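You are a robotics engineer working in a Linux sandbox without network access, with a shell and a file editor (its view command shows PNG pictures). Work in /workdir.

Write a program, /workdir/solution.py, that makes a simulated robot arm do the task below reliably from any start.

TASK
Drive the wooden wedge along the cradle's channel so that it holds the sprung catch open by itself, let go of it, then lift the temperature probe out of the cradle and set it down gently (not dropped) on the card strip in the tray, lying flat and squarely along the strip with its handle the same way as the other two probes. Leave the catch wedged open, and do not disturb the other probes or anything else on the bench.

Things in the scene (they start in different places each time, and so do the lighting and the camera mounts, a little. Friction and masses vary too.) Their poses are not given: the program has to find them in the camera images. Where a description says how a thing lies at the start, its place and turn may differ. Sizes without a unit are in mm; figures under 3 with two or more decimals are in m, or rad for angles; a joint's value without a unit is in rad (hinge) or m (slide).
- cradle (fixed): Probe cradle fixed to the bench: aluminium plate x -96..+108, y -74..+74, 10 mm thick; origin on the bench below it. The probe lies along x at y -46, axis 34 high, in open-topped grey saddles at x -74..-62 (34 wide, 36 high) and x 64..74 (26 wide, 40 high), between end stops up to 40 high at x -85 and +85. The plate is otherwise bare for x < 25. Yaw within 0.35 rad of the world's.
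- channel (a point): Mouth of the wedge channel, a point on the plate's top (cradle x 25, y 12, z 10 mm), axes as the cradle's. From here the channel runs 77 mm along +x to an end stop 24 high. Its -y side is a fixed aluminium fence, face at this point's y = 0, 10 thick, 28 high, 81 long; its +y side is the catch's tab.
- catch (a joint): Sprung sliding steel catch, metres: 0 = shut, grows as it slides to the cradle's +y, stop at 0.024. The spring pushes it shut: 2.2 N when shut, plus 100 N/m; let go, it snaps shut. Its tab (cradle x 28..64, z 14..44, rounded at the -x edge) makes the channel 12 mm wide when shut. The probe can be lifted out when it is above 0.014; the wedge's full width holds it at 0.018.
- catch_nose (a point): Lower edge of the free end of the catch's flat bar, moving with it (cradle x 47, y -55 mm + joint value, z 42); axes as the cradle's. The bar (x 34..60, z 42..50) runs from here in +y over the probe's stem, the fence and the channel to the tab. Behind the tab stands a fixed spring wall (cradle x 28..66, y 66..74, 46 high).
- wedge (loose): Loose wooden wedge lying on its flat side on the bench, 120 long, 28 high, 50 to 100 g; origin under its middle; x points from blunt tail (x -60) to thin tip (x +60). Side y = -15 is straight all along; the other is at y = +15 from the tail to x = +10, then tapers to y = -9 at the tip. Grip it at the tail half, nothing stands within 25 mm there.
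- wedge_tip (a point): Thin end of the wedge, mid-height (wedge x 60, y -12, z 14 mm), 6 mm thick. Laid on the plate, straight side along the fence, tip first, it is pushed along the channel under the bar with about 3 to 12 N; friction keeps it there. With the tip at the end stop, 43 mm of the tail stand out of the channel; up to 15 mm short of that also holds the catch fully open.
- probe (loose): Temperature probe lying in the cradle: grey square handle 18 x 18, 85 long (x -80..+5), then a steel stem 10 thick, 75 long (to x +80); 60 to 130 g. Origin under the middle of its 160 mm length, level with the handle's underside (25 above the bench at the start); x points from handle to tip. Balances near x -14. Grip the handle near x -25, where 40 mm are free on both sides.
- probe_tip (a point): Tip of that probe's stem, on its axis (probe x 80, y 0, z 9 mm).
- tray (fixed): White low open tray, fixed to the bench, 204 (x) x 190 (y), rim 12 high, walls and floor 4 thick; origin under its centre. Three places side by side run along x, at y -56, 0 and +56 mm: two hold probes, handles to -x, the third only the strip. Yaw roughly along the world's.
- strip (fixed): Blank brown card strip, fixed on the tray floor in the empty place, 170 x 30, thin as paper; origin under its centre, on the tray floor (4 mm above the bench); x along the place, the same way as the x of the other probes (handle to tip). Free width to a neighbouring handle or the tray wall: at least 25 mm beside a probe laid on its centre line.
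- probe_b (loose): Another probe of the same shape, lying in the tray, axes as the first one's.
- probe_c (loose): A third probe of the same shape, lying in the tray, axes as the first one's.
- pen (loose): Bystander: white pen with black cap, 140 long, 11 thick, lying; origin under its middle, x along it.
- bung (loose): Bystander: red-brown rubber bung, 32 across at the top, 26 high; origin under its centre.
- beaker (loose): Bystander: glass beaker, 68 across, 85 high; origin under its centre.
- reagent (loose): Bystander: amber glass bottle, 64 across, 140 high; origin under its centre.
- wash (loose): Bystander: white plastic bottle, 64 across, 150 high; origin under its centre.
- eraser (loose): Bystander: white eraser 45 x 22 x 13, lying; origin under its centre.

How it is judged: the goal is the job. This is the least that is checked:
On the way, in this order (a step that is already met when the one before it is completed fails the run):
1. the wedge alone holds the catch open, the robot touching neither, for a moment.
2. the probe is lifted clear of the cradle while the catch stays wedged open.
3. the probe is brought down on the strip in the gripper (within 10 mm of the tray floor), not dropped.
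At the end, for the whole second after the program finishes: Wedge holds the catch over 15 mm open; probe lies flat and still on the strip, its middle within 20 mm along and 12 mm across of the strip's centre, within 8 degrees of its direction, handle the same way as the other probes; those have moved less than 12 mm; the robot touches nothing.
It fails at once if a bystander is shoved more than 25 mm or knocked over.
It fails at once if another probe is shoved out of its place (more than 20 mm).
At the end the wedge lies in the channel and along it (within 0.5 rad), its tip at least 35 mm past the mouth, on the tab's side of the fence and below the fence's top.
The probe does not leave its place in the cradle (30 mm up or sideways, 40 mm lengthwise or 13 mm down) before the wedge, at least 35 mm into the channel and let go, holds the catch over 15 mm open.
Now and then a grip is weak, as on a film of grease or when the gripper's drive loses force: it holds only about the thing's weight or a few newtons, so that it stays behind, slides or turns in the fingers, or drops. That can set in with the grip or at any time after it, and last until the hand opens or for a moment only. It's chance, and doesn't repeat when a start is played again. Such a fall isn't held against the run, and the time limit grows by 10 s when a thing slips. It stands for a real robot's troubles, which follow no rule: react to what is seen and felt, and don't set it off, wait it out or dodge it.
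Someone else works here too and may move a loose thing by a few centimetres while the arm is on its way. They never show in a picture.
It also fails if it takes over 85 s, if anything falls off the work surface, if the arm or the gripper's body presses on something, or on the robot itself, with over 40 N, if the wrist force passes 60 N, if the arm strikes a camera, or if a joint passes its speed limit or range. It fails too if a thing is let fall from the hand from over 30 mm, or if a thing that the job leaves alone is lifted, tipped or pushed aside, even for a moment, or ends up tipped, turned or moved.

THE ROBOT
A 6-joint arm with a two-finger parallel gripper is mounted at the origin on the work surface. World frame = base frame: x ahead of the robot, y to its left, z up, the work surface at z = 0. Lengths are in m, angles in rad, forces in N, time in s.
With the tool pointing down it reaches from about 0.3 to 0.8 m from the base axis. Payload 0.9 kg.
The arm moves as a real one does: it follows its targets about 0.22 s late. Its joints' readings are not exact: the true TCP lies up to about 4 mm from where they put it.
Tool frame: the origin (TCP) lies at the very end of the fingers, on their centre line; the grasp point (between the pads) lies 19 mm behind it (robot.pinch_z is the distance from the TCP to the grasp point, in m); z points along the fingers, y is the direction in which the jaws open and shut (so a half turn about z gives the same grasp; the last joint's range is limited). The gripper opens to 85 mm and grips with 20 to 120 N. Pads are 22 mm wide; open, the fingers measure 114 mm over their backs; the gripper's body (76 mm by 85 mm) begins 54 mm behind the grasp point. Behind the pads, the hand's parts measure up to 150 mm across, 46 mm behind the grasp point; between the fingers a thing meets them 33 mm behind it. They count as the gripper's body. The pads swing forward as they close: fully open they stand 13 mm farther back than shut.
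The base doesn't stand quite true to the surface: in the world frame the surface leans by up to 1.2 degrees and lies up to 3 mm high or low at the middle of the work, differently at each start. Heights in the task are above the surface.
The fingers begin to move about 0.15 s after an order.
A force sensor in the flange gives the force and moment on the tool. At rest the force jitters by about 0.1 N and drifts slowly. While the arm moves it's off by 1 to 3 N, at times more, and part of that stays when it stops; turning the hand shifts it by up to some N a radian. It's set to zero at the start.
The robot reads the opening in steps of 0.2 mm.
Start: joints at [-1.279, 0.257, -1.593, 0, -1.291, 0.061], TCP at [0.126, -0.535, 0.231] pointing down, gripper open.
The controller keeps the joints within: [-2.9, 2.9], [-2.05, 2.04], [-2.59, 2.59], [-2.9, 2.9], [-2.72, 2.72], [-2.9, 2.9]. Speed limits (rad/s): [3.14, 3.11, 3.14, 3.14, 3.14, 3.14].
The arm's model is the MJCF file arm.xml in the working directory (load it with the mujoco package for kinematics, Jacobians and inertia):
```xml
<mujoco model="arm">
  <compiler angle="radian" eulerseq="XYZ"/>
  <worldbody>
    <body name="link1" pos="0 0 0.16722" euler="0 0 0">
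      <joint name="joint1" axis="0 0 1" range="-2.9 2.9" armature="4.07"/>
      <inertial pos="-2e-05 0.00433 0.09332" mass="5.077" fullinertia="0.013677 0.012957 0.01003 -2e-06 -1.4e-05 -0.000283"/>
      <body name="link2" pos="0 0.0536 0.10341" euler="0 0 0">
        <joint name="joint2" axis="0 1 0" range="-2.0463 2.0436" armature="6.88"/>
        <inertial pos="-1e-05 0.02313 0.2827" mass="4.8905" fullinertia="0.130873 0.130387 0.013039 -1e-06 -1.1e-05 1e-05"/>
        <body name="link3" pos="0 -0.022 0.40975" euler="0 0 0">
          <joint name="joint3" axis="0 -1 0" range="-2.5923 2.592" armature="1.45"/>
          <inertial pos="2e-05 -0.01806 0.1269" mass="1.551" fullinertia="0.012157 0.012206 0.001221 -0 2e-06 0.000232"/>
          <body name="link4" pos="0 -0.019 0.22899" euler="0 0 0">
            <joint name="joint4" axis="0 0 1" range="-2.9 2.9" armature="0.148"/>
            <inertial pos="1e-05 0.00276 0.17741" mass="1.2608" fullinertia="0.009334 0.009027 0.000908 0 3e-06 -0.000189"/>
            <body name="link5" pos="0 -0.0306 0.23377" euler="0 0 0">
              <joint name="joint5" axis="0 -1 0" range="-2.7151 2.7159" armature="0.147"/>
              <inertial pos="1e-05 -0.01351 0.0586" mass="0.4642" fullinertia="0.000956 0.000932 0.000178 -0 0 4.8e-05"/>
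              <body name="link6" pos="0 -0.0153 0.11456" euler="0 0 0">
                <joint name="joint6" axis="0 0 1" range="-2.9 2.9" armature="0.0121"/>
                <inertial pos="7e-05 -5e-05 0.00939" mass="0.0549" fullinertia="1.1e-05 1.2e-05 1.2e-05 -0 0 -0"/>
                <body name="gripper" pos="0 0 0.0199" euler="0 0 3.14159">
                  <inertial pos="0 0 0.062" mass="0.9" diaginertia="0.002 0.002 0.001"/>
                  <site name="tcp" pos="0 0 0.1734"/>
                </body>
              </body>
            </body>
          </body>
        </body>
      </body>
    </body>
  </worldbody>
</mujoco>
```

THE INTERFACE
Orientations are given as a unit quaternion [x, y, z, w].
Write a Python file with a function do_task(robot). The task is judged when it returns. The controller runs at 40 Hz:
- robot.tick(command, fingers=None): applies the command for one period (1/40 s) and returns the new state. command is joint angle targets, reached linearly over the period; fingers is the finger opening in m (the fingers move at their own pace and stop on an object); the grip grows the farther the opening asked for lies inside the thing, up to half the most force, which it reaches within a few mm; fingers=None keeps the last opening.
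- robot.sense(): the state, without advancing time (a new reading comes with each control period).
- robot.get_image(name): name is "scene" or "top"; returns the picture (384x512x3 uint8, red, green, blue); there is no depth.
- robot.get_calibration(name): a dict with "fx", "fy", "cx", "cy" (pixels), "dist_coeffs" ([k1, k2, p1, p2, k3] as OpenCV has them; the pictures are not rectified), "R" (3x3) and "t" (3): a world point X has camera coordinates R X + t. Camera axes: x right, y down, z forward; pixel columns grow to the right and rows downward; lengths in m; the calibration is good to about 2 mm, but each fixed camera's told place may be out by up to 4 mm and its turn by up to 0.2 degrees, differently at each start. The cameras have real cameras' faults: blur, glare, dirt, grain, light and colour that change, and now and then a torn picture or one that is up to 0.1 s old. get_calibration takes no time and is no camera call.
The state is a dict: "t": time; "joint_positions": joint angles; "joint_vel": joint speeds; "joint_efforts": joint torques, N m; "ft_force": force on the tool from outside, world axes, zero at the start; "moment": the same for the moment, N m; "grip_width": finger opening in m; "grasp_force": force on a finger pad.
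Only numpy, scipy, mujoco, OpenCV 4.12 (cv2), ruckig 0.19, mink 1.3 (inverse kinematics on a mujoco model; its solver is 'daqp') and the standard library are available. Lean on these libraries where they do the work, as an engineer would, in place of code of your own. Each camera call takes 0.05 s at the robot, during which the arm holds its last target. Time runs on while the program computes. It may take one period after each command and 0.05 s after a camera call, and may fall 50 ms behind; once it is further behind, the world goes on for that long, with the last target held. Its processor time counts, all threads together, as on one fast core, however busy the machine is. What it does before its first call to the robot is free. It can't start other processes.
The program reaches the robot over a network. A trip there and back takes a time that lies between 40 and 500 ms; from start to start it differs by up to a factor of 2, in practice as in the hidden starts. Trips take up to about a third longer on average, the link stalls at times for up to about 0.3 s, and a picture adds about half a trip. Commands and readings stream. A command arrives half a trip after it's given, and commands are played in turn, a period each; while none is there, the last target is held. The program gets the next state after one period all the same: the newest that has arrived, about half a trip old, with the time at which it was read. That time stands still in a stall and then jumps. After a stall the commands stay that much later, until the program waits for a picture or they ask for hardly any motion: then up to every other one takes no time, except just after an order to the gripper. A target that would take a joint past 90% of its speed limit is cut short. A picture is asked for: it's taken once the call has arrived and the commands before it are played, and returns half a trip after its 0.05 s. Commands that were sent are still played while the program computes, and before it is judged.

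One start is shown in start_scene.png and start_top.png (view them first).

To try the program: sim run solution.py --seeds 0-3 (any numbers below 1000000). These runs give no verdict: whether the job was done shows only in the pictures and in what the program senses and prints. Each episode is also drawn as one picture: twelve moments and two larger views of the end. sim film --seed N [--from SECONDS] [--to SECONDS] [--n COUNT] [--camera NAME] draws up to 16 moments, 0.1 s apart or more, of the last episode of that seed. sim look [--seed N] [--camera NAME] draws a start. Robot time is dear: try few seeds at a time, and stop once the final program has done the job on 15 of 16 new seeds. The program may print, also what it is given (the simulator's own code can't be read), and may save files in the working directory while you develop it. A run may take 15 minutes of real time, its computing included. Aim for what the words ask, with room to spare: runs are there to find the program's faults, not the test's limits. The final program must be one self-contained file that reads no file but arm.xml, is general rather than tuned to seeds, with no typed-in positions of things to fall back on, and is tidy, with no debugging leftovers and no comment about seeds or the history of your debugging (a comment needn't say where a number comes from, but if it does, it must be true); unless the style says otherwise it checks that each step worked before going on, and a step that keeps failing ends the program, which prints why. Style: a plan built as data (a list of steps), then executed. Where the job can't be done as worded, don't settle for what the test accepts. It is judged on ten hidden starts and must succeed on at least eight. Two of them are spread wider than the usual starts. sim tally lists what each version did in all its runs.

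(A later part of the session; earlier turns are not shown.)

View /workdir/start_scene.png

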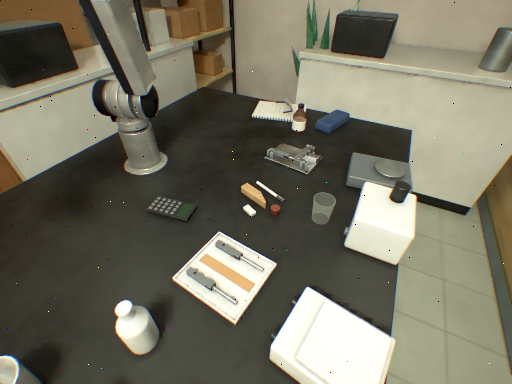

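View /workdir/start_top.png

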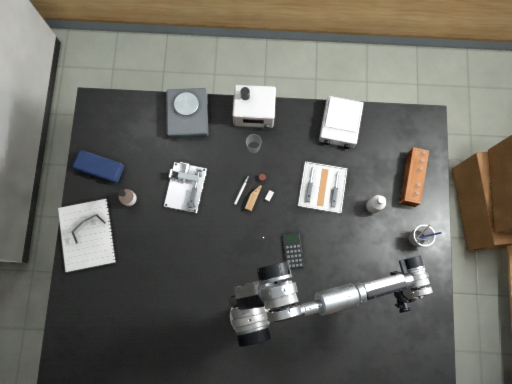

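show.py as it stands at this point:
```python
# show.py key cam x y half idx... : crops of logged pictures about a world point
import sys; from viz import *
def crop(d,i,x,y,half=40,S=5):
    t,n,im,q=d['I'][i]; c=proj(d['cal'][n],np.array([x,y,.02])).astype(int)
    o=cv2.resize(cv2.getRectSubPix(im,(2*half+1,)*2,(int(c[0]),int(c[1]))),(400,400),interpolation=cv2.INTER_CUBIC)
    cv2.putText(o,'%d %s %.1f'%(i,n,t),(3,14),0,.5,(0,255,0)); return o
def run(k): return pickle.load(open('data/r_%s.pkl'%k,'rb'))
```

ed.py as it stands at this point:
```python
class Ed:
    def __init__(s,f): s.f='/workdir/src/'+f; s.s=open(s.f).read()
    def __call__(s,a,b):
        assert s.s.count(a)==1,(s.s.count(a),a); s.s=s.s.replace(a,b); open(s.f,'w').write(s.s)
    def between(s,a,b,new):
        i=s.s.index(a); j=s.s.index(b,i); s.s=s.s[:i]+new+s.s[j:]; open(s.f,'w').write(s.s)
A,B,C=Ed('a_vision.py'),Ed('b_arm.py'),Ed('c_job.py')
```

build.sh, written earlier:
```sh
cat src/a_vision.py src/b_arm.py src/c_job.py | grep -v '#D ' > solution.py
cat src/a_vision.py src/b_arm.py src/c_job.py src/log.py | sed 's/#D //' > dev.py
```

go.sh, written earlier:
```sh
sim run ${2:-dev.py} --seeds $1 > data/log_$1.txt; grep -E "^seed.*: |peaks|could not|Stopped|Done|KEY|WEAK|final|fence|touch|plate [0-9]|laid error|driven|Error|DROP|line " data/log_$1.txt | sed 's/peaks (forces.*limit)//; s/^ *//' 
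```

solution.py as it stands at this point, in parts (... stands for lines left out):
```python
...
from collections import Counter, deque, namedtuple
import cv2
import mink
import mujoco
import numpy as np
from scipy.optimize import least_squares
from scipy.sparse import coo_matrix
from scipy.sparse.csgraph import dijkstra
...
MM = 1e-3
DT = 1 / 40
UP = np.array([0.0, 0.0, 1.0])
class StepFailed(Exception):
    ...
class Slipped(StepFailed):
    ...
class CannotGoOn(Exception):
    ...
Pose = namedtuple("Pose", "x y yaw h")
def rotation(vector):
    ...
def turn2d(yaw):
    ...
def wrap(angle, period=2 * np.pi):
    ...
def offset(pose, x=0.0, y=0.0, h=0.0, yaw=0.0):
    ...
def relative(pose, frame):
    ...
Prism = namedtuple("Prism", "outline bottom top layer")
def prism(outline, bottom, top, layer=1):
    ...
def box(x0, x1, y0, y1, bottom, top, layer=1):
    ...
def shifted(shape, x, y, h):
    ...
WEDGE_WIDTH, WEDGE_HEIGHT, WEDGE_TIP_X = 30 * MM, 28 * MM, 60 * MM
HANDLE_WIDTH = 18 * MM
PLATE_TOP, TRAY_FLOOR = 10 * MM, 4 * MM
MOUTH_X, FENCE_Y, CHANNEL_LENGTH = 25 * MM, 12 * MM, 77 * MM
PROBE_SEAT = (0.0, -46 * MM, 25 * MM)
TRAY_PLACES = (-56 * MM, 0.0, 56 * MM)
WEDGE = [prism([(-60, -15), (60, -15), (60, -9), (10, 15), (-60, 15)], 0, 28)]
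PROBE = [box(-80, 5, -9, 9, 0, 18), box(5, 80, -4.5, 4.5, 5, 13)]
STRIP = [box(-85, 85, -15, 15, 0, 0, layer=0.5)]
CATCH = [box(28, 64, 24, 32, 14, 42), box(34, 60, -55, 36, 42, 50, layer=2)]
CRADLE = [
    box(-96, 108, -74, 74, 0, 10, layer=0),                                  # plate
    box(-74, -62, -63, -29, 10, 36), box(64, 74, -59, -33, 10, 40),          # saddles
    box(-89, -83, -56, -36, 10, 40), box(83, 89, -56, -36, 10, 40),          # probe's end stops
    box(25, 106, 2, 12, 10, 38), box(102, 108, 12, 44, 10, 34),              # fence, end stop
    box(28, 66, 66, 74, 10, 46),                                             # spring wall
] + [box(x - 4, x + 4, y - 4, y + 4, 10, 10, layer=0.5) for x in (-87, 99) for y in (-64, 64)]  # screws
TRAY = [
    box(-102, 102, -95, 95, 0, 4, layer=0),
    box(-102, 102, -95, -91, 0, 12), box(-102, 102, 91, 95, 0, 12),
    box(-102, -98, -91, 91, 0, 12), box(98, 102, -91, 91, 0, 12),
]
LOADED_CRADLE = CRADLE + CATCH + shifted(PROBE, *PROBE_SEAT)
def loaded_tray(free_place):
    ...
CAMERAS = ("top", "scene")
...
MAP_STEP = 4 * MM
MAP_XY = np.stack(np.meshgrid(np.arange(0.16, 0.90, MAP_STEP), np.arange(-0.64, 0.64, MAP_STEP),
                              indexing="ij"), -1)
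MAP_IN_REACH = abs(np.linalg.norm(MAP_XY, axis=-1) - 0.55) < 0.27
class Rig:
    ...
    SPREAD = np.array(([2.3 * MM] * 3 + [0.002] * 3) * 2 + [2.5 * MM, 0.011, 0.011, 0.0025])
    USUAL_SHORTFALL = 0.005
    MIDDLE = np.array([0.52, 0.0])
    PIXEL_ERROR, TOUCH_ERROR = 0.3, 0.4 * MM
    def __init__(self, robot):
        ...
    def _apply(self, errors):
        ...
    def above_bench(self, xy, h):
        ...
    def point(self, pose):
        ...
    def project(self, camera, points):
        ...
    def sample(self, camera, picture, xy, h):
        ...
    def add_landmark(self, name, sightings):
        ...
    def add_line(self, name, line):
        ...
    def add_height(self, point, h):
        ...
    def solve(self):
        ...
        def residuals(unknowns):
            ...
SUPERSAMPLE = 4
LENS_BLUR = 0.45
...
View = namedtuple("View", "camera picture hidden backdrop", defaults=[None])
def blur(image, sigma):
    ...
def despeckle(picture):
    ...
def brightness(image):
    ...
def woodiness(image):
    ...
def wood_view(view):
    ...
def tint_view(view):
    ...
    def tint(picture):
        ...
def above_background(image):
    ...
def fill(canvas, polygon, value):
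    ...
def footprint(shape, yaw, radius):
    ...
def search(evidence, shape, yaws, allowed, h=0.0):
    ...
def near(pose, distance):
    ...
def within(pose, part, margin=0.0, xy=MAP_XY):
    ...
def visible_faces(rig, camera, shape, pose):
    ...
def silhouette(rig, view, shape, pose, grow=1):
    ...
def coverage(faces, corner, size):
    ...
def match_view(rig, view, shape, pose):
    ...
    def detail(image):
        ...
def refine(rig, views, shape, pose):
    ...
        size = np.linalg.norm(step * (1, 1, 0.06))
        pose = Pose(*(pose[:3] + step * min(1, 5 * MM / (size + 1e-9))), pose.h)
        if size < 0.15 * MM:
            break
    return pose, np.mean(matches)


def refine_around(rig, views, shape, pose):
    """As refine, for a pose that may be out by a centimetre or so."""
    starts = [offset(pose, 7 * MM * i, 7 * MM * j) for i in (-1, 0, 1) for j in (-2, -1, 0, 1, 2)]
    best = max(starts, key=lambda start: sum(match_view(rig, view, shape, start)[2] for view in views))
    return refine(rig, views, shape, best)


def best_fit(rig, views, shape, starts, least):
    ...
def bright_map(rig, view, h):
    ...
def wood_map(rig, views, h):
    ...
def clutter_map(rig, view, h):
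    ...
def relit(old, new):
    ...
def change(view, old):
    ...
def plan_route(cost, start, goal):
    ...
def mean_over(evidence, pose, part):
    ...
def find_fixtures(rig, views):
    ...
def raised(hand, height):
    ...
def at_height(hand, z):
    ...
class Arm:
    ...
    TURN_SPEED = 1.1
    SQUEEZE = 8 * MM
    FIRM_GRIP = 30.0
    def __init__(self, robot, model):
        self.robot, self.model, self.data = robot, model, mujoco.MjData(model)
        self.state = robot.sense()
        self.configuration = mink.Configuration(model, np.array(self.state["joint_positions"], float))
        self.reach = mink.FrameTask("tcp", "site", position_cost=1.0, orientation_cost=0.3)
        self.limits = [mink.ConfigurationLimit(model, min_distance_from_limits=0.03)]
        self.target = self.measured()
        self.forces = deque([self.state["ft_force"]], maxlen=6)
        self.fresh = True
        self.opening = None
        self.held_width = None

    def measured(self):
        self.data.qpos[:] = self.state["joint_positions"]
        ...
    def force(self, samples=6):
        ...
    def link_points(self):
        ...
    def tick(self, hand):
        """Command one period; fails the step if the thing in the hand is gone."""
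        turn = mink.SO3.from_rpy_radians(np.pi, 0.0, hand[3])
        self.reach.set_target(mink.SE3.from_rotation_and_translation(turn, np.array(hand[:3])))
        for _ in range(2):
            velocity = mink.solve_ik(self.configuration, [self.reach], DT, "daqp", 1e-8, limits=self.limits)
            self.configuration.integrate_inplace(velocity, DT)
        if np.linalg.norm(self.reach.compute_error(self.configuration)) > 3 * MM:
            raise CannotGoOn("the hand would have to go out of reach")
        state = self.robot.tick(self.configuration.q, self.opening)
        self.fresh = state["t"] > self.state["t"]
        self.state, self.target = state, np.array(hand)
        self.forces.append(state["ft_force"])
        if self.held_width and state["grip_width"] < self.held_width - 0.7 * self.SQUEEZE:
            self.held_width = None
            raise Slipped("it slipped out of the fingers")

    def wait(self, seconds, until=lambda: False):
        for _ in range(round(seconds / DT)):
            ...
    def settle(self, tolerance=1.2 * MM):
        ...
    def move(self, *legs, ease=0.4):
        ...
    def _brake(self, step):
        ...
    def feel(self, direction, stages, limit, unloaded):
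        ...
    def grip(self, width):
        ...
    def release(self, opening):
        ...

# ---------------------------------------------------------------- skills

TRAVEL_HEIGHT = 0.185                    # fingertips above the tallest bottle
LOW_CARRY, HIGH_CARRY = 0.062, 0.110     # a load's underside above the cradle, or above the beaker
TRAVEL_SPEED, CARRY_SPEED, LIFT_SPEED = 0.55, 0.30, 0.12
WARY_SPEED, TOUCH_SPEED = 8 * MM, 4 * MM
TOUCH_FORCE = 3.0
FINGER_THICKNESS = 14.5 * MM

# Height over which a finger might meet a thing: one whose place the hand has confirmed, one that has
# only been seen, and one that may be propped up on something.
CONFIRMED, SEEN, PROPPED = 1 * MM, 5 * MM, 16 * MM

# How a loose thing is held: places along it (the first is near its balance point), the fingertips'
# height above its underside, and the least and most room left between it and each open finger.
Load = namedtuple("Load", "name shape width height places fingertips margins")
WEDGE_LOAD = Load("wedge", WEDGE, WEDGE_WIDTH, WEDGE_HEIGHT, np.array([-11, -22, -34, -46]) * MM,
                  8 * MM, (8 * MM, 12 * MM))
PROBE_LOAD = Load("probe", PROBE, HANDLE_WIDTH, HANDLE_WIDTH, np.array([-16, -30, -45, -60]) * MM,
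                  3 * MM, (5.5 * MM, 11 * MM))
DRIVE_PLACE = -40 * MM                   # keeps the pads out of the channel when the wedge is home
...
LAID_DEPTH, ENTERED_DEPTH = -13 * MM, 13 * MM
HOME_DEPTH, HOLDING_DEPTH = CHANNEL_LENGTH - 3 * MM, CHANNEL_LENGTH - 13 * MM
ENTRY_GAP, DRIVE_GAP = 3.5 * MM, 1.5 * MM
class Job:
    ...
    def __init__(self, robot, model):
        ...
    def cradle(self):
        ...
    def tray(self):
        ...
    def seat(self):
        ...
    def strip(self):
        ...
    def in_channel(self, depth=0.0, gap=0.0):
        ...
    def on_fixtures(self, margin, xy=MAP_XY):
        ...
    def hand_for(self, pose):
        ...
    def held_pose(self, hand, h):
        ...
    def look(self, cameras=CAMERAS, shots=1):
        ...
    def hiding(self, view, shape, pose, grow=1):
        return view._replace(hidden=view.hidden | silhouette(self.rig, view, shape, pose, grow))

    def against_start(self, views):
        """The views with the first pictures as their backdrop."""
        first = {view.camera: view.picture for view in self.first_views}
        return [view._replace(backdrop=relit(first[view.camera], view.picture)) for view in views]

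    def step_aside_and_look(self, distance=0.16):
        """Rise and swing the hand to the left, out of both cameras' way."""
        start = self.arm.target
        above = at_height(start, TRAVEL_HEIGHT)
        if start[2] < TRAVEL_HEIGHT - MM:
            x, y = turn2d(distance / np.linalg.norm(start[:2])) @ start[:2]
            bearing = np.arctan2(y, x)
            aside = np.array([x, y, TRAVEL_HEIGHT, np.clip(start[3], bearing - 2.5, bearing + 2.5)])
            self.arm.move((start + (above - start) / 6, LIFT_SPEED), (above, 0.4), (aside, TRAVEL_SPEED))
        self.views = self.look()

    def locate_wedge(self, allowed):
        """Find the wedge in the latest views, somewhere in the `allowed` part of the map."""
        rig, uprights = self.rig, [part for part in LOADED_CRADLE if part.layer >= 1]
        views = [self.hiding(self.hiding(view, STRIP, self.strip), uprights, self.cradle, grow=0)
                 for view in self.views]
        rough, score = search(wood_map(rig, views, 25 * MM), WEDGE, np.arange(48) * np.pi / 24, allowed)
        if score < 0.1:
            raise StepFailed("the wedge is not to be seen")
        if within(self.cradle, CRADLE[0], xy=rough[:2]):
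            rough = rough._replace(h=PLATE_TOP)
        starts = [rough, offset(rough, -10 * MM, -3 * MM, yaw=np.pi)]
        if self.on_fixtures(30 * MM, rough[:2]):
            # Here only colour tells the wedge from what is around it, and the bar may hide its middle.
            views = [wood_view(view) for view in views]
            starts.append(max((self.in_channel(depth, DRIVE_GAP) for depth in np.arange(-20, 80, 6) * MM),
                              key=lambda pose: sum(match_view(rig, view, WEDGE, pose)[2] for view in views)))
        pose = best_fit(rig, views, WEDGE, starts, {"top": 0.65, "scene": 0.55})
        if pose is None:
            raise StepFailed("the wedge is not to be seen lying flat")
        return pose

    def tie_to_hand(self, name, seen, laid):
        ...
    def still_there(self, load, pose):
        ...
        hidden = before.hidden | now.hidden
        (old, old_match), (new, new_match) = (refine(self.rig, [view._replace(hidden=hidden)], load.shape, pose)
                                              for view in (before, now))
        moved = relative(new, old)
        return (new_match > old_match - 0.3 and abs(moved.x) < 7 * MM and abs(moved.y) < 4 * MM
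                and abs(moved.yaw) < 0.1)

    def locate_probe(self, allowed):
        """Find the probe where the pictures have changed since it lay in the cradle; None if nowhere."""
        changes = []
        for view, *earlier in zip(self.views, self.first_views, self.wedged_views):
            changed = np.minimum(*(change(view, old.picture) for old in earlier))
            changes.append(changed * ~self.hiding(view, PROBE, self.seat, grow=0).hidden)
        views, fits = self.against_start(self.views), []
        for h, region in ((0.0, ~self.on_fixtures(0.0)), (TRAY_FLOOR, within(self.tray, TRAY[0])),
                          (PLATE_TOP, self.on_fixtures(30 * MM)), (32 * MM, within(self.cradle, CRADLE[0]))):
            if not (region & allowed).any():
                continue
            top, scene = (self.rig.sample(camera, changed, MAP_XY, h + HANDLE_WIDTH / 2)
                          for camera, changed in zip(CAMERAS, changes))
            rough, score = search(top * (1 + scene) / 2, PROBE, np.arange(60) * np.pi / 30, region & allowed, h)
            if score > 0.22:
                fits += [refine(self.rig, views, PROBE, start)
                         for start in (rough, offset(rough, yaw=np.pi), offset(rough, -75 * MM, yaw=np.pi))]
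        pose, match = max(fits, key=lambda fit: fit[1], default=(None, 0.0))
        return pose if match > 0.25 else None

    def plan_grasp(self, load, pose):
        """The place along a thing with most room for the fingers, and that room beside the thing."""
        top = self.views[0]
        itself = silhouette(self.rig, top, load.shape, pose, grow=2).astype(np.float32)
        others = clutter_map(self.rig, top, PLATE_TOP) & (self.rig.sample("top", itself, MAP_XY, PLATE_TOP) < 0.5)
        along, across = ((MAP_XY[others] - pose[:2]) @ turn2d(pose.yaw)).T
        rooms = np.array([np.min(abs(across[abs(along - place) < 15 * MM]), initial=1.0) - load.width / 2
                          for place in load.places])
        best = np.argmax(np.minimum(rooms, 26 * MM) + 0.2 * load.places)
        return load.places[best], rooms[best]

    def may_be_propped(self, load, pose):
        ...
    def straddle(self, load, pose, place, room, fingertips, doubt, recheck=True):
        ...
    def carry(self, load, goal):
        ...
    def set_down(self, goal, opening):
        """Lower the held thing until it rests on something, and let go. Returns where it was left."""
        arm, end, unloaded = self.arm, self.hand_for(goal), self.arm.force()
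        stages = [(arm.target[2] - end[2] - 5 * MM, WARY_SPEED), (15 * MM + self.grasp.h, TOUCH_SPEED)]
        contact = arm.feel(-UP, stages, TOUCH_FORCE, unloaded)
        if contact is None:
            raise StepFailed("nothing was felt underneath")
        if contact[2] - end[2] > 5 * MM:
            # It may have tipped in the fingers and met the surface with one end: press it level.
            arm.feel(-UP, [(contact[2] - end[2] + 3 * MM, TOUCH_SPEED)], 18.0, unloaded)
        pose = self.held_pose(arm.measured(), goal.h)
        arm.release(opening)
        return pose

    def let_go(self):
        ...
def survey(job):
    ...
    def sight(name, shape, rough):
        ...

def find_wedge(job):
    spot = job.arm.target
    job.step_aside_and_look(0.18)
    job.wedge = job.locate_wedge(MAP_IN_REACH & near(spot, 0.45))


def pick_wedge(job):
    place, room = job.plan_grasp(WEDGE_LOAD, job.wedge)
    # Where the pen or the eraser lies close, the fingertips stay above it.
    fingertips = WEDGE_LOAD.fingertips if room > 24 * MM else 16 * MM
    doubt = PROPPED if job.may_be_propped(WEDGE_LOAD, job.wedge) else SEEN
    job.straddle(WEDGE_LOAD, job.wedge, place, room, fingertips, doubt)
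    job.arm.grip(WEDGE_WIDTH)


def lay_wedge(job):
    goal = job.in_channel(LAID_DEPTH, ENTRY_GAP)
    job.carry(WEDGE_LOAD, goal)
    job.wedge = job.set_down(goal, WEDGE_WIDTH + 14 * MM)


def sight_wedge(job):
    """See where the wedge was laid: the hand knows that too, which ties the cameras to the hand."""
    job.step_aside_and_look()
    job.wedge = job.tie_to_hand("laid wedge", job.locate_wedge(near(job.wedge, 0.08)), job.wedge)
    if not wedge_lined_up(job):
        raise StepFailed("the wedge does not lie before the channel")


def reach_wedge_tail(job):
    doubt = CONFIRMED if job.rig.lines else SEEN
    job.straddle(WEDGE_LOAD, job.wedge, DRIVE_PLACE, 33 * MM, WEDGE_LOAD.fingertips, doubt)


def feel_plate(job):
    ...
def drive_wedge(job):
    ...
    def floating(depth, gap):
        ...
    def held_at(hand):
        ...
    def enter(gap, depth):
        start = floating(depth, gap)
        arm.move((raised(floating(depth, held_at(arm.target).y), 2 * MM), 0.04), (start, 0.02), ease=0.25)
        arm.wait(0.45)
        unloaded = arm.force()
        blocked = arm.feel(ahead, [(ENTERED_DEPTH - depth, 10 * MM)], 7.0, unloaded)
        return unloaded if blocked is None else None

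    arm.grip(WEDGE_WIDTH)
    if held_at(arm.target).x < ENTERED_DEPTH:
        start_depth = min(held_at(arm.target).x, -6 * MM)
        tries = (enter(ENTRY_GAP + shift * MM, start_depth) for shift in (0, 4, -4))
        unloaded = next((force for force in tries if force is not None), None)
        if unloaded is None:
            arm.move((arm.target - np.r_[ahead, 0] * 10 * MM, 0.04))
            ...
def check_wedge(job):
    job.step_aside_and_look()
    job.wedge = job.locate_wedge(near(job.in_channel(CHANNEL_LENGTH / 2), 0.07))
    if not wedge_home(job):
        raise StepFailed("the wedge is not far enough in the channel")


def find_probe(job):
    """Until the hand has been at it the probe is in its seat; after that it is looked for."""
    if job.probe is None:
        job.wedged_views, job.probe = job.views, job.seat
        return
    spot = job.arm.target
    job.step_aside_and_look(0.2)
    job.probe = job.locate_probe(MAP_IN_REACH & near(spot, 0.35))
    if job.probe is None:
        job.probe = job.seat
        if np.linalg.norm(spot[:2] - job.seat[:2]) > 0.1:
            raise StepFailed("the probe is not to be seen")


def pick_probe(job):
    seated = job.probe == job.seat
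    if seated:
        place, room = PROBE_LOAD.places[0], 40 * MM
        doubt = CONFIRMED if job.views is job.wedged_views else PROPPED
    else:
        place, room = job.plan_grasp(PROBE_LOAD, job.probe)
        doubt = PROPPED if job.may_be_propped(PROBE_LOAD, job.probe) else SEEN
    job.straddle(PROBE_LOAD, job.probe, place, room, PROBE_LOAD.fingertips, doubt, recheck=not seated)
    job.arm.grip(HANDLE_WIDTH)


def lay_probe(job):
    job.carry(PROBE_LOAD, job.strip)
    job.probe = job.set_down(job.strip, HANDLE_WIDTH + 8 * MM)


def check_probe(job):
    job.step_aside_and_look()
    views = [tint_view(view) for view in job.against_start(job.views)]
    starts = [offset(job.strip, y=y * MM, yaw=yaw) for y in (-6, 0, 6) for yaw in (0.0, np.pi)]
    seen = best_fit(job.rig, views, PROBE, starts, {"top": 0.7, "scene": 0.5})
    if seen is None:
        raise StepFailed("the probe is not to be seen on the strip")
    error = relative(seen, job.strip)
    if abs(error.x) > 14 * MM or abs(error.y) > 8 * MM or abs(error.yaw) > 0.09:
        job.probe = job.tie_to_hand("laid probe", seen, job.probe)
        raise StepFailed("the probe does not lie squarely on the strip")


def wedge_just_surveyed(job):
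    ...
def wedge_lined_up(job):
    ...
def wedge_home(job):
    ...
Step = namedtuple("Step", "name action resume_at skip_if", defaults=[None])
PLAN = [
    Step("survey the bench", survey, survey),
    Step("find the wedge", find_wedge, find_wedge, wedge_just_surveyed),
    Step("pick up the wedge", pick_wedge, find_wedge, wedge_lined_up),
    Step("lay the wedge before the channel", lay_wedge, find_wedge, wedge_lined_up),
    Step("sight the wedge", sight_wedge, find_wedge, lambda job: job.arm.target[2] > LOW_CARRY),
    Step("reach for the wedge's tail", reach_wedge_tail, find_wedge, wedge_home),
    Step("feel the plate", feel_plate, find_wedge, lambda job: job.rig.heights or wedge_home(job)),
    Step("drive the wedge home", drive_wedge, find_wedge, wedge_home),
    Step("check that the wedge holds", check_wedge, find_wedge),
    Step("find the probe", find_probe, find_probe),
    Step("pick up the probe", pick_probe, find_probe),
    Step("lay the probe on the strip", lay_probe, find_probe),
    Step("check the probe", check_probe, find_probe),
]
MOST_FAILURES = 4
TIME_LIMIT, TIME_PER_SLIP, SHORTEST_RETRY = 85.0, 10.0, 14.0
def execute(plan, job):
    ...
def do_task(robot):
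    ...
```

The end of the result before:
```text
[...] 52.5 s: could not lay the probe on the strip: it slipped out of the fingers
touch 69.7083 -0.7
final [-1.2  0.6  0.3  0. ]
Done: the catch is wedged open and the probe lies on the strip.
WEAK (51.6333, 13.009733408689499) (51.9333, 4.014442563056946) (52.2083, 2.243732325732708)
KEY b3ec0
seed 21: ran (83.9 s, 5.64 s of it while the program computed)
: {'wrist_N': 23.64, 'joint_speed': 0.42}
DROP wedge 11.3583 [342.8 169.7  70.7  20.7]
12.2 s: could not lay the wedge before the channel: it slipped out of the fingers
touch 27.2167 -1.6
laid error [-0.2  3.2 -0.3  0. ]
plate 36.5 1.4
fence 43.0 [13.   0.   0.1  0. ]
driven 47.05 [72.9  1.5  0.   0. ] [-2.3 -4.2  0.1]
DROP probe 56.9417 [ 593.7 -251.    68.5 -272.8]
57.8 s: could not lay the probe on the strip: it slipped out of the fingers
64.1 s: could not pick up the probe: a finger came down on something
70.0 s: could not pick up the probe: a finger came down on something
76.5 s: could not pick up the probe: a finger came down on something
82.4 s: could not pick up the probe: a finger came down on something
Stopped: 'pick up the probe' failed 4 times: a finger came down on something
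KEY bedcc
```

```bash
cd /workdir; f=data/log_16-21.txt; sed -n '/^seed 16: /,/KEY/p' $f | sed -n '15,90p'; sed -n '/^seed 18: /,/KEY/p' $f | sed -n '17,33p'; sed -n '/^seed 19: /,/^seed 20/p' $f | sed -n '/DROP probe/,+32p';  sed -n '/^seed 21: /,/KEY/p' $f | sed -n '/DROP probe/,+25p'; sed -n '/^seed 20: /,/KEY/p' $f | sed -n '/52.5 s/,+12p'; ls -t data | head -8; python - <<'E'
from show import *
L=[]
d=run('0c052'); L+=[crop(d,i,.45,-.28,45) for i in(7,8,16,17,19,20,-2,-1)]
d=run('58d53'); L+=[crop(d,i,.47,-.08,40) for i in(7,8)]
d=run('bedcc'); L+=[crop(d,i,.56,-.27,45) for i in(-3,-2)]
save('z',grid(L,4))
E
sim film --seed 19 --from 51.5 --to 54.5 --n 4
```

View /workdir/pics/z.png

```text
      8.7 lay the wedge before the channel
       carry 0.07 0.384 tall 0.19740404
    DROP wedge 10.825 [ 448.6 -268.3   71.6 -160.6]
    11.7 s: could not lay the wedge before the channel: it slipped out of the fingers
     11.7 find the wedge
       fit top [ 439.8 -287.7  175.3    0. ] 0.6
       fit scene [ 445.6 -285.6   -3.8    0. ] 0.51
    12.8 s: could not find the wedge: the wedge is not to be seen lying flat
     12.8 find the wedge
       fit top [ 446.5 -287.3   -4.4    0. ] 0.63
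       fit scene [ 445.4 -285.7   -3.9    0. ] 0.52
    12.8 s: could not find the wedge: the wedge is not to be seen lying flat
     12.8 find the wedge
       fit top [ 445.8 -287.2   -4.8    0. ] 0.61
       fit scene [ 445.4 -285.7   -3.7    0. ] 0.5
    12.8 s: could not find the wedge: the wedge is not to be seen lying flat
     12.8 find the wedge
       fit top [ 441.6 -286.7   -4.4    0. ] 0.65
       wedge in channel [ -5.9  69.9   1.7 -10. ] 0.65
     12.8 pick up the wedge
       rooms [14.4 15.  13.7 13.7]
       still 17.7083 [-0.3  0.  -0.5  0. ] 0.43 0.5
       grip 20.975 0.026634 62 [ 4.2  4.7 19.7]
     21.0 lay the wedge before the channel
       carry 0.078 0.071 tall 0.24066001
       touch 26.9 0.7
     27.4 sight the wedge
       fit top [ 432.9 -351.2   -5.9   10. ] 0.66
       wedge in channel [-7.8  4.8  0.2  0. ] 0.62
       laid error [5.2 1.2 0.2 0. ]
     28.6 reach for the wedge's tail
       still 31.05 [-1.5  0.2 -1.6  0. ] 0.29 0.26
     33.3 feel the plate
       plate 35.0833 5.1
     36.1 drive the wedge home
       grip 36.6583 0.026827 60 [ 2.2  1.8 -1. ]
       enter 39.8083 [ 2.4  1.8 -1.1] [-0.5  2.4  0.4] False
       fence 40.9083 [10.1  3.2  0.2  0. ]
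       driven 41.9583 [10.1  0.7 -0.1  0. ] [-22.5  -1.5  17.4]
     42.4 check that the wedge holds
       fit top [ 446.2 -353.2   -4.6   10. ] 0.72
       wedge in channel [3.9 2.3 1.5 0. ] 0.61
    43.7 s: could not check that the wedge holds: the wedge is not far enough in the channel
     43.7 find the wedge
       fit top [ 446.5 -353.3   -5.6   10. ] 0.69
       wedge in channel [4.1 2.3 0.5 0. ] 0.62
     43.7 reach for the wedge's tail
       still 46.9 [ 1.3  0.7 -2.9  0. ] 0.27 0.28
     49.2 drive the wedge home
       grip 49.7667 0.026827 60 [ 0.9  3.3 20.2]
       enter 52.4417 [4.  1.1 7.9] [-3.8  2.1  0.2] [ 4.5  4.  -0.   0. ]
       enter 55.2667 [ 2.4  1.7 -0.5] [-5.1  2.4  0.2] [ 4.6  8.1 -0.1  0. ]
       enter 58.2417 [ 2.5  2.1 -0.8] [-5.2  1.7  0.6] [ 4.5  0.  -0.   0. ]
    58.9 s: could not drive the wedge home: the tip does not find the channel
     59.3 find the wedge
       fit top [ 434.5 -354.2   -6.3   10. ] 0.63
       fit scene [ 430.9 -357.3  170.4   10. ] 0.54
    60.6 s: could not find the wedge: the wedge is not to be seen lying flat
    Stopped: 'find the wedge' failed 4 times: the wedge is not to be seen lying flat
    WEAK (36.9333, 35.494465827941895) (38.3833, 32.25823402404785) (39.8083, 31.510283946990967)
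    KEY 0c052
    DROP wedge 10.5167 [ 473.3  -72.8   69.8 -396.5]
    11.3 s: could not lay the wedge before the channel: it slipped out of the fingers
     11.3 find the wedge
       fit top [ 491.6 -107.2  -21.5    0. ] 0.9
       wedge in channel [-53.7 183.8  -4.6 -10. ] 0.52
     12.5 pick up the wedge
       rooms [16.4 15.7 15.1 12.9]
       still 14.7417 [ 0.8 -0.7  0.4  0. ] 0.56 0.49
       finger contact 12.784201392744798
    16.3 s: could not pick up the wedge: a finger came down on something
     16.3 find the wedge
       fit top [487.9 -95.  -22.2   0. ] 0.95
       wedge in channel [-60.7 194.4  -5.4 -10. ] 0.49
     17.6 pick up the wedge
       rooms [ 30.8  32.2  32.2 130.2]
       still 20.05 [ 0.3  0.  -0.3  0. ] 0.96 0.91
       grip 23.6333 0.02895 61 [-0.3 -1.3 20.7]
    DROP probe 51.8417 [ 472.9 -358.9   62.3 -301. ]
    52.6 s: could not lay the probe on the strip: it slipped out of the fingers
     52.6 find the probe
       rough probe [ 408. -312.  174.    0.] 0.32
       rough probe [ 476. -316.    0.   10.] 0.35
       rough probe [ 492. -344.  -18.   32.] 0.33
           [ 407.9 -315.3  172.6    0. ] 0.26
           [ 408.3 -312.1   -6.1    0. ] 0.19
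           [ 482.8 -325.6   -7.6    0. ] 0.3
           [ 479.7 -317.7    3.3   10. ] 0.13
           [ 480.  -313.1 -177.7   10. ] 0.14
           [ 412.6 -318.8 -182.8   10. ] 0.41
           [ 499.6 -353.6  -18.5   32. ] 0.4
           [ 500.2 -344.2  169.5   32. ] 0.16
           [ 429.3 -329.8  161.8   32. ] 0.39
     53.8 pick up the probe
       rooms [14.  14.  12.1 12.1]
       still 59.1083 [-0.6  1.   0.3  0. ] 0.32 0.23
       finger contact 21.70199700182263
       grip 62.9 0.010036 0 [ 0.4 -1.1 -0.6]
    62.9 s: could not pick up the probe: the fingers closed to 10 mm
     62.9 find the probe
       rough probe [ 412. -300.  168.    0.] 0.33
       rough probe [ 480. -332.  -24.   10.] 0.35
       rough probe [ 448. -356.  162.   32.] 0.33
           [ 411.  -310.8  174.     0. ] 0.26
           [ 410.  -302.5  -10.4    0. ] 0.23
           [ 487.2 -324.1   -9.9    0. ] 0.23
           [ 484.2 -341.1  -26.9   10. ] 0.13
           [ 479.7 -343.4  152.7   10. ] 0.27
           [ 415.2 -310.7  164.2   10. ] 0.14
           [ 436.2 -352.9  158.8   32. ] 0.28
           [ 455.9 -358.9  -20.6   32. ] -0.01
    DROP probe 56.9417 [ 593.7 -251.    68.5 -272.8]
    57.8 s: could not lay the probe on the strip: it slipped out of the fingers
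     57.8 find the probe
       rough probe [ 500. -256.  168.    0.] 0.31
       rough probe [ 596. -276.  -12.    4.] 0.44
       rough probe [ 584. -280.  162.   10.] 0.4
           [ 509.1 -258.1  169.8    0. ] 0.24
           [ 496.  -257.6   -9.5    0. ] 0.07
           [ 598.5 -278.1  -12.2    0. ] 0.5
           [ 601.3 -277.1  -11.4    4. ] 0.52
           [ 601.7 -277.8  168.1    4. ] 0.35
           [ 518.5 -260.6  170.2    4. ] 0.09
           [ 596.2 -282.   165.9   10. ] 0.21
           [ 602.6 -283.4  -12.3   10. ] 0.45
           [ 647.  -297.4  -16.3   10. ] -0.18
     59.1 pick up the probe
       rooms [12.2 12.1 11.4 11.4]
       still 62.3583 [ 0.5  0.1 -0.1  0. ] 0.37 0.38
       finger contact 15.567043139029314
    64.1 s: could not pick up the probe: a finger came down on something
     64.1 find the probe
       rough probe [ 500. -256.  168.    0.] 0.31
       rough probe [ 604. -280.  -12.    4.] 0.45
       rough probe [ 584. -280.  162.   10.] 0.4
           [ 509.4 -257.8  169.1    0. ] 0.24
           [ 496.1 -257.4  -10.4    0. ] 0.07
    52.5 s: could not lay the probe on the strip: it slipped out of the fingers
     52.5 find the probe
       rough probe [ 748. -156.  -30.    0.] 0.15
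       rough probe [ 452. -324.  162.   10.] 0.07
       rough probe [ 444. -320.  162.   32.] 0.07
     53.6 pick up the probe
       grip 61.4833 0.016405 63 [-3.2 -3.7 10.1]
     61.5 lay the probe on the strip
       carry 0.065 0.674 tall 0.1217344
       touch 69.7083 -0.7
     70.1 check the probe
       fit top [548.3 173.9  19.8   4. ] 0.97
       final [-1.2  0.6  0.3  0. ]
log_16-21.txt
r_bedcc.pkl
r_b3ec0.pkl
r_58d53.pkl
r_fbee3.pkl
r_0c052.pkl
log_9-15.txt
r_fc2be.pkl
picture: /workdir/pics/part_1_19.png
```

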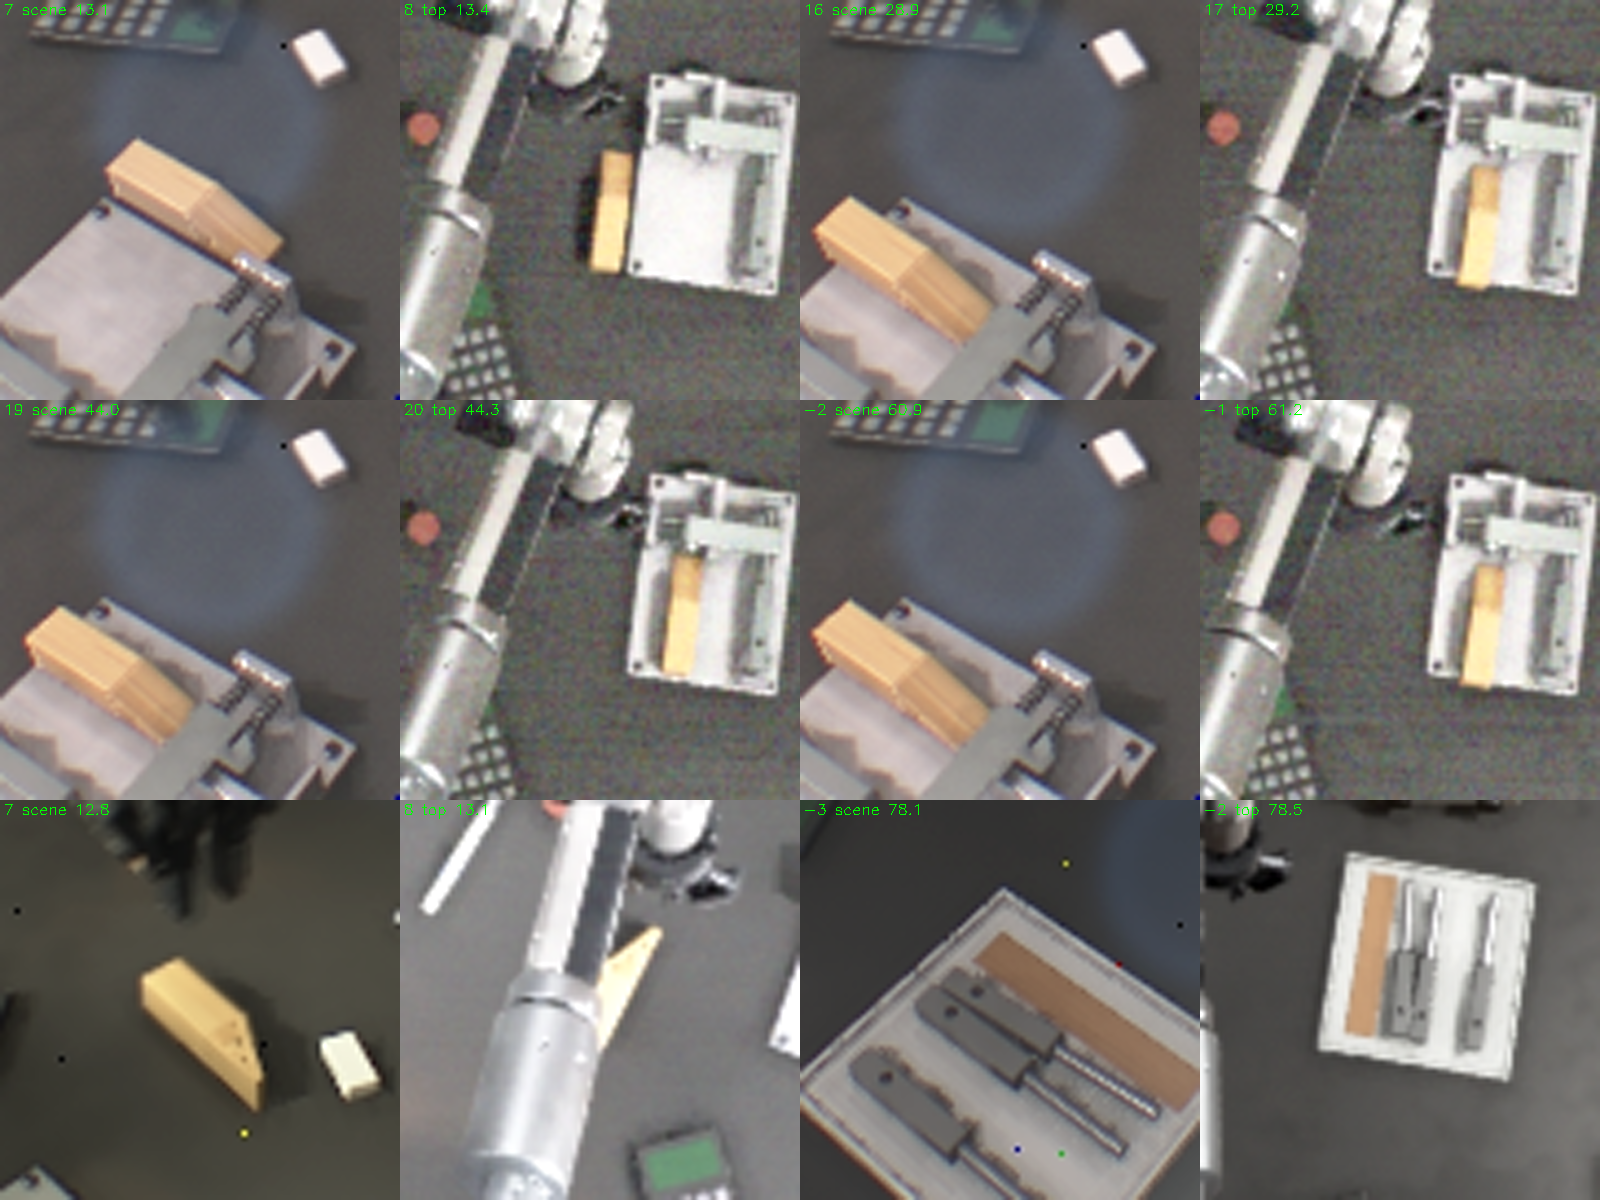

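```bash
cd /workdir; python - <<'E'
from ed import *
B('''        self.held_width = None

''','''        self.held_width = None
        self.last_held = None            # the hand pose at which something was last in the fingers

''')
B('''            raise Slipped("it slipped out of the fingers")
''','''            raise Slipped("it slipped out of the fingers")
        if self.held_width:
            self.last_held = self.measured()
''')
C.between("    def step_aside_and_look","    def locate_wedge",'''    def step_aside_and_look(self, spot, distance=0.16):
        """Rise and swing the hand to the left of a spot, out of both cameras' way."""
        start = self.arm.target
        above = at_height(start, TRAVEL_HEIGHT)
        x, y = turn2d(distance / np.linalg.norm(spot[:2])) @ spot[:2]
        bearing = np.arctan2(y, x)
        aside = np.array([x, y, TRAVEL_HEIGHT, np.clip(start[3], bearing - 2.5, bearing + 2.5)])
        self.arm.move((start + (above - start) / 6, LIFT_SPEED), (above, 0.4), (aside, TRAVEL_SPEED))
        self.views = self.look()

''')
C('''    spot = job.arm.target
    job.step_aside_and_look(0.18)
    job.wedge = job.locate_wedge(MAP_IN_REACH & near(spot, 0.45))''','''    job.step_aside_and_look(job.wedge, SEARCH_STANDOFF)
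    job.wedge = job.locate_wedge(MAP_IN_REACH & near(job.wedge, 0.25))''')
C("    job.step_aside_and_look()\n    job.wedge = job.tie","    job.step_aside_and_look(job.wedge)\n    job.wedge = job.tie")
C("    job.step_aside_and_look()\n    job.wedge = job.loc","    job.step_aside_and_look(job.arm.target)\n    job.wedge = job.loc")
C("    job.step_aside_and_look()\n    views","    job.step_aside_and_look(job.strip)\n    views")
C("TOUCH_FORCE = 3.0\n","TOUCH_FORCE = 3.0\nSEARCH_STANDOFF = 0.24                   # how far aside the hand goes while a lost thing is looked for\n")
C.between("def lay_wedge","def sight_wedge",'''def lay_wedge(job):
    goal = job.in_channel(LAID_DEPTH, ENTRY_GAP)
    try:
        job.carry(WEDGE_LOAD, goal)
        job.set_down(goal, WEDGE_WIDTH + 14 * MM)
    finally:
        job.wedge = job.held_pose(job.arm.last_held, goal.h)


''')
C.between("def lay_probe","def check_probe",'''def lay_probe(job):
    try:
        job.carry(PROBE_LOAD, job.strip)
        job.set_down(job.strip, HANDLE_WIDTH + 8 * MM)
    finally:
        job.probe = job.held_pose(job.arm.last_held, TRAY_FLOOR)


''')
C(" and let go. Returns where it was left."," and let go.")
C('''        pose = self.held_pose(arm.measured(), goal.h)
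        arm.release(opening)
        return pose
''','''        arm.release(opening)
''')
C.between("    spot = job.arm.target\n    job.step_aside_and_look(0.2)","def pick_probe",'''    job.step_aside_and_look(job.probe, SEARCH_STANDOFF)
    found = job.locate_probe(job.probe)
    if found is None and not within(job.cradle, CRADLE[0], 30 * MM, job.probe[:2]):
        raise StepFailed("the probe is not to be seen")
    job.probe = found or job.seat


''')
C.between("    def locate_probe","    def plan_grasp",'''    def locate_probe(self, last):
        """Find the probe near its `last` pose, by what has changed outside its seat; None if nowhere."""
        rig, views, changes = self.rig, [], []
        for view, first, wedged in zip(self.against_start(self.views), self.first_views, self.wedged_views):
            at_cradle = silhouette(rig, view, LOADED_CRADLE, self.cradle, grow=3) & ~wedged.hidden
            view.backdrop[at_cradle] = relit(wedged.picture, view.picture)[at_cradle]
            views.append(self.hiding(view, PROBE, self.seat, grow=0))
            changes.append(np.minimum(change(view, first.picture), change(view, wedged.picture)) * ~views[-1].hidden)
        on_plate, fits = within(self.cradle, CRADLE[0], 5 * MM), []
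        for h, region in ((0.0, ~self.on_fixtures(0.0)), (TRAY_FLOOR, within(self.tray, TRAY[0])),
                          (PLATE_TOP, self.on_fixtures(10 * MM)), (22 * MM, on_plate), (36 * MM, on_plate)):
            allowed = region & near(last, 0.12) & MAP_IN_REACH
            if not allowed.any():
                continue
            top, scene = (rig.sample(camera, changed, MAP_XY, h + HANDLE_WIDTH / 2)
                          for camera, changed in zip(CAMERAS, changes))
            rough, score = search(top * (1 + scene) / 2, PROBE, last.yaw + np.arange(-12, 13) * 0.1, allowed, h)
            #D print('   rough probe', fmt(rough), round(score,2))
            if score > 0.18:
                starts = [offset(rough, x * MM, y * MM) for x in (-20, 0, 20) for y in (-6, 0, 6)]
                fits.append(refine(rig, views, PROBE, best_start(rig, views, PROBE, starts)))
        #D for p,q in fits: print('      ', fmt(p), fmt(relative(p,self.seat)), round(q,2))
        pose, match = max(fits, key=lambda fit: fit[1], default=(None, 0.0))
        return pose if match > 0.25 else None

''')
A('''def refine_around''','''def best_start(rig, views, shape, starts):
    return max(starts, key=lambda start: sum(match_view(rig, view, shape, start)[2] for view in views))


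def refine_around''')
A('''    best = max(starts, key=lambda start: sum(match_view(rig, view, shape, start)[2] for view in views))
    return refine(rig, views, shape, best)''','''    return refine(rig, views, shape, best_start(rig, views, shape, starts))''')
C('''            starts.append(max((self.in_channel(depth, DRIVE_GAP) for depth in np.arange(-20, 80, 6) * MM),
                              key=lambda pose: sum(match_view(rig, view, WEDGE, pose)[2] for view in views)))''','''            along_channel = [self.in_channel(depth * MM, DRIVE_GAP) for depth in range(-20, 80, 6)]
            starts.append(best_start(rig, views, WEDGE, along_channel))''')
C('''fingertips, doubt)
    job.arm.grip(WEDGE_WIDTH)
''','''fingertips, doubt)
    grip_wedge(job.arm)
''')
C("    arm.grip(WEDGE_WIDTH)\n    if held_at","    grip_wedge(arm)\n    if held_at")
C("def pick_wedge",'''def grip_wedge(arm):
    arm.grip(WEDGE_WIDTH)
    if arm.state["grip_width"] < WEDGE_HEIGHT - 0.6 * MM:
        raise StepFailed("the wedge feels too narrow: it has rolled onto its side")


def pick_wedge''')
E
sed -i "s/DROP=('wedge','probe')/DROP=('probe',)/" build.sh; sed -i 's/(30,150)/(22,62)/' src/drop.py; sh build.sh; sh go.sh 22-27 devdrop.py | grep -vE "^(fence|plate|laid|driven)"; grep -A14 "DROP probe" data/log_22-27.txt | grep -E "DROP|\[|contact"
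```

```text
seed 22: ran (72.62 s, 2.21 s of it while the program computed)
: {'wrist_N': 22.59, 'joint_speed': 0.45}
9.6 s: could not lay the wedge before the channel: it slipped out of the fingers
touch 23.4583 1.1
DROP probe 51.3167 [ 400.4 -241.    67.2  121.5]
52.1 s: could not lay the probe on the strip: it slipped out of the fingers
touch 68.8833 -0.3
final [ 5.   1.1 -0.1  0. ]
Done: the catch is wedged open and the probe lies on the strip.
WEAK (8.7833, 12.166433483362198) (9.0583, 2.7217132598161697) (9.3333, 1.6155666299164295)
KEY ef413
seed 23: ran (77.75 s, 2.58 s of it while the program computed)
: {'wrist_N': 17.69, 'joint_speed': 0.39}
touch 17.2083 0.4
33.0 s: could not drive the wedge home: the fence was not felt
DROP probe 56.65 [ 453.5  268.3   65.5 -267.9]
57.5 s: could not lay the probe on the strip: it slipped out of the fingers
touch 73.8167 2.0
final [-0.4  4.2 -0.5  0. ]
Done: the catch is wedged open and the probe lies on the strip.
WEAK (27.5417, 11.103099435567856) (30.1417, 7.680794298648834) (32.7167, 7.680226237207535)
KEY b5216
seed 24: ran (68.84 s, 2.18 s of it while the program computed)
: {'wrist_N': 23.53, 'joint_speed': 0.35}
touch 16.8167 -2.4
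DROP probe 45.55 [ 431.4 -284.9   62.1  -33.1]
46.4 s: could not lay the probe on the strip: it slipped out of the fingers
touch 63.0583 7.9
final [-2.5  1.  -0.2  0. ]
Done: the catch is wedged open and the probe lies on the strip.
KEY 00ae2
seed 25: ran (64.49 s, 2.17 s of it while the program computed)
: {'wrist_N': 22.85, 'joint_speed': 0.34}
touch 16.9333 -1.7
43.2 s: could not lay the probe on the strip: it slipped out of the fingers
touch 59.625 5.9
final [-0.3 -0.5  0.4  0. ]
Done: the catch is wedged open and the probe lies on the strip.
WEAK (27.425, 32.76723325252533) (31.1, 29.96777504682541) (42.95, 5.021998491429258)
KEY 70995
seed 26: ran (71.55 s, 2.13 s of it while the program computed)
: {'wrist_N': 24.44, 'joint_speed': 0.36}
touch 18.6083 -5.2
DROP probe 47.6417 [521.1 274.5 110.1 147.6]
48.5 s: could not lay the probe on the strip: it slipped out of the fingers
touch 66.3417 6.7
final [-1.2  7.8  0.6  0. ]
Done: the catch is wedged open and the probe lies on the strip.
KEY 7d2f8
seed 27: ran (62.48 s, 1.75 s of it while the program computed)
: {'wrist_N': 24.42, 'joint_speed': 0.33}
touch 15.4333 2.3
DROP probe 41.2583 [ 486.8 -280.6   62.6 -127.3]
42.1 s: could not lay the probe on the strip: it slipped out of the fingers
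touch 57.7667 5.2
final [ 3.5  1.  -0.4  0. ]
Done: the catch is wedged open and the probe lies on the strip.
WEAK (14.9833, 13.388481438159943) (29.725, 31.81156575679779) (31.65, 31.422497034072876)
KEY 03cb0
    DROP probe 51.3167 [ 400.4 -241.    67.2  121.5]
       rough probe [ 420.  -220.     1.4    0. ] 0.54
       rough probe [ 444.  -224.     1.4   10. ] 0.4
       rough probe [ 452.  -228.    -4.3   22. ] 0.22
       rough probe [ 452. -228.  -10.   36.] 0.12
           [ 419.4 -220.5    2.2    0. ] [-58.  135.7  -3.7 -25. ] 0.84
           [ 415.2 -218.5    1.5   10. ] [-62.  138.1  -4.5 -15. ] 0.7
           [ 418.8 -221.    -2.4   22. ] [-58.7 135.2  -8.4  -3. ] 0.45
       rooms [13.6 13.6 17.1 38.4]
       still 56.2917 [0.3 0.1 0.  0. ] 0.74 0.72
       grip 59.6583 0.016405 63 [ 1.6  0.2 20.4]
    DROP probe 56.65 [ 453.5  268.3   65.5 -267.9]
       rough probe [452.  228.  -20.7   0. ] 0.58
       rough probe [468.  320.  -20.7  10. ] 0.29
       rough probe [464.  320.  -20.7  22. ] 0.31
       rough probe [460.  320.  -20.7  36. ] 0.32
           [451.1 225.8 -23.2   0. ] [ -2.7 -74.5  -7.7 -25. ] 0.86
           [468.7 316.3 -24.3  10. ] [ -9.9  17.5  -8.8 -15. ] 0.13
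           [469.1 301.6 -13.2  22. ] [-5.7  3.4  2.3 -3. ] 0.49
           [463.9 314.6 -27.2  36. ] [-14.1  14.6 -11.7  11. ] -2.39
       rooms [33.8 31.7 29.1 27.5]
       still 62.2167 [-0.1  0.  -0.   0. ] 0.91 0.89
       grip 65.7167 0.016405 63 [-3.2  3.9 17.5]
    DROP probe 45.55 [ 431.4 -284.9   62.1  -33.1]
       rough probe [ 432.  -272.    -3.3    0. ] 0.39
       rough probe [ 432.  -272.    -3.3   10. ] 0.46
       rough probe [ 444.  -276.    -3.3   22. ] 0.42
       rough probe [ 432.  -280.   -14.8   36. ] 0.27
           [ 433.6 -272.9   -3.5    0. ] [-94.4 101.6  -3.5 -25. ] 0.55
           [ 433.4 -272.2   -4.7   10. ] [-94.6 102.3  -4.7 -15. ] 0.37
           [ 424.2 -283.5   -2.9   22. ] [-103.8   91.    -3.    -3. ] 0.3
           [ 422.2 -279.2  -15.    36. ] [-105.8   95.3  -15.1   11. ] 0.22
       rooms [214.7  80.7  80.7 229.6]
       still 50.5333 [ 0.1  0.2 -0.4  0. ] 0.57 0.52
       grip 55.6583 0.016791 62 [ 0.9 -1.6  7.8]
    DROP probe 47.6417 [521.1 274.5 110.1 147.6]
       rough probe [576.  252.  -60.8   0. ] 0.02
       rough probe [576.  296.    2.2  10. ] 0.04
       rough probe [528. 288.   8.  22.] 0.04
       rough probe [528.  288.    2.2  36. ] 0.04
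       grip 58.0917 0.021616 58 [-1.   0.8  6.3]
       fit top [ 502.5 -421.7  -13.     4. ] 0.96
       final [-1.2  7.8  0.6  0. ]
    DROP probe 41.2583 [ 486.8 -280.6   62.6 -127.3]
       rough probe [ 612.  -328.   -53.3    0. ] 0.01
       rough probe [ 492.  -232.   -76.2   10. ] 0.03
       rough probe [ 488.  -232.   -76.2   22. ] 0.03
       rough probe [ 484.  -228.   -76.2   36. ] 0.03
       grip 50.4667 0.016405 63 [-0.6  2.8 12.8]
       fit top [547.8 314.7 -12.5   4. ] 0.96
       final [ 3.5  1.  -0.4  0. ]
```

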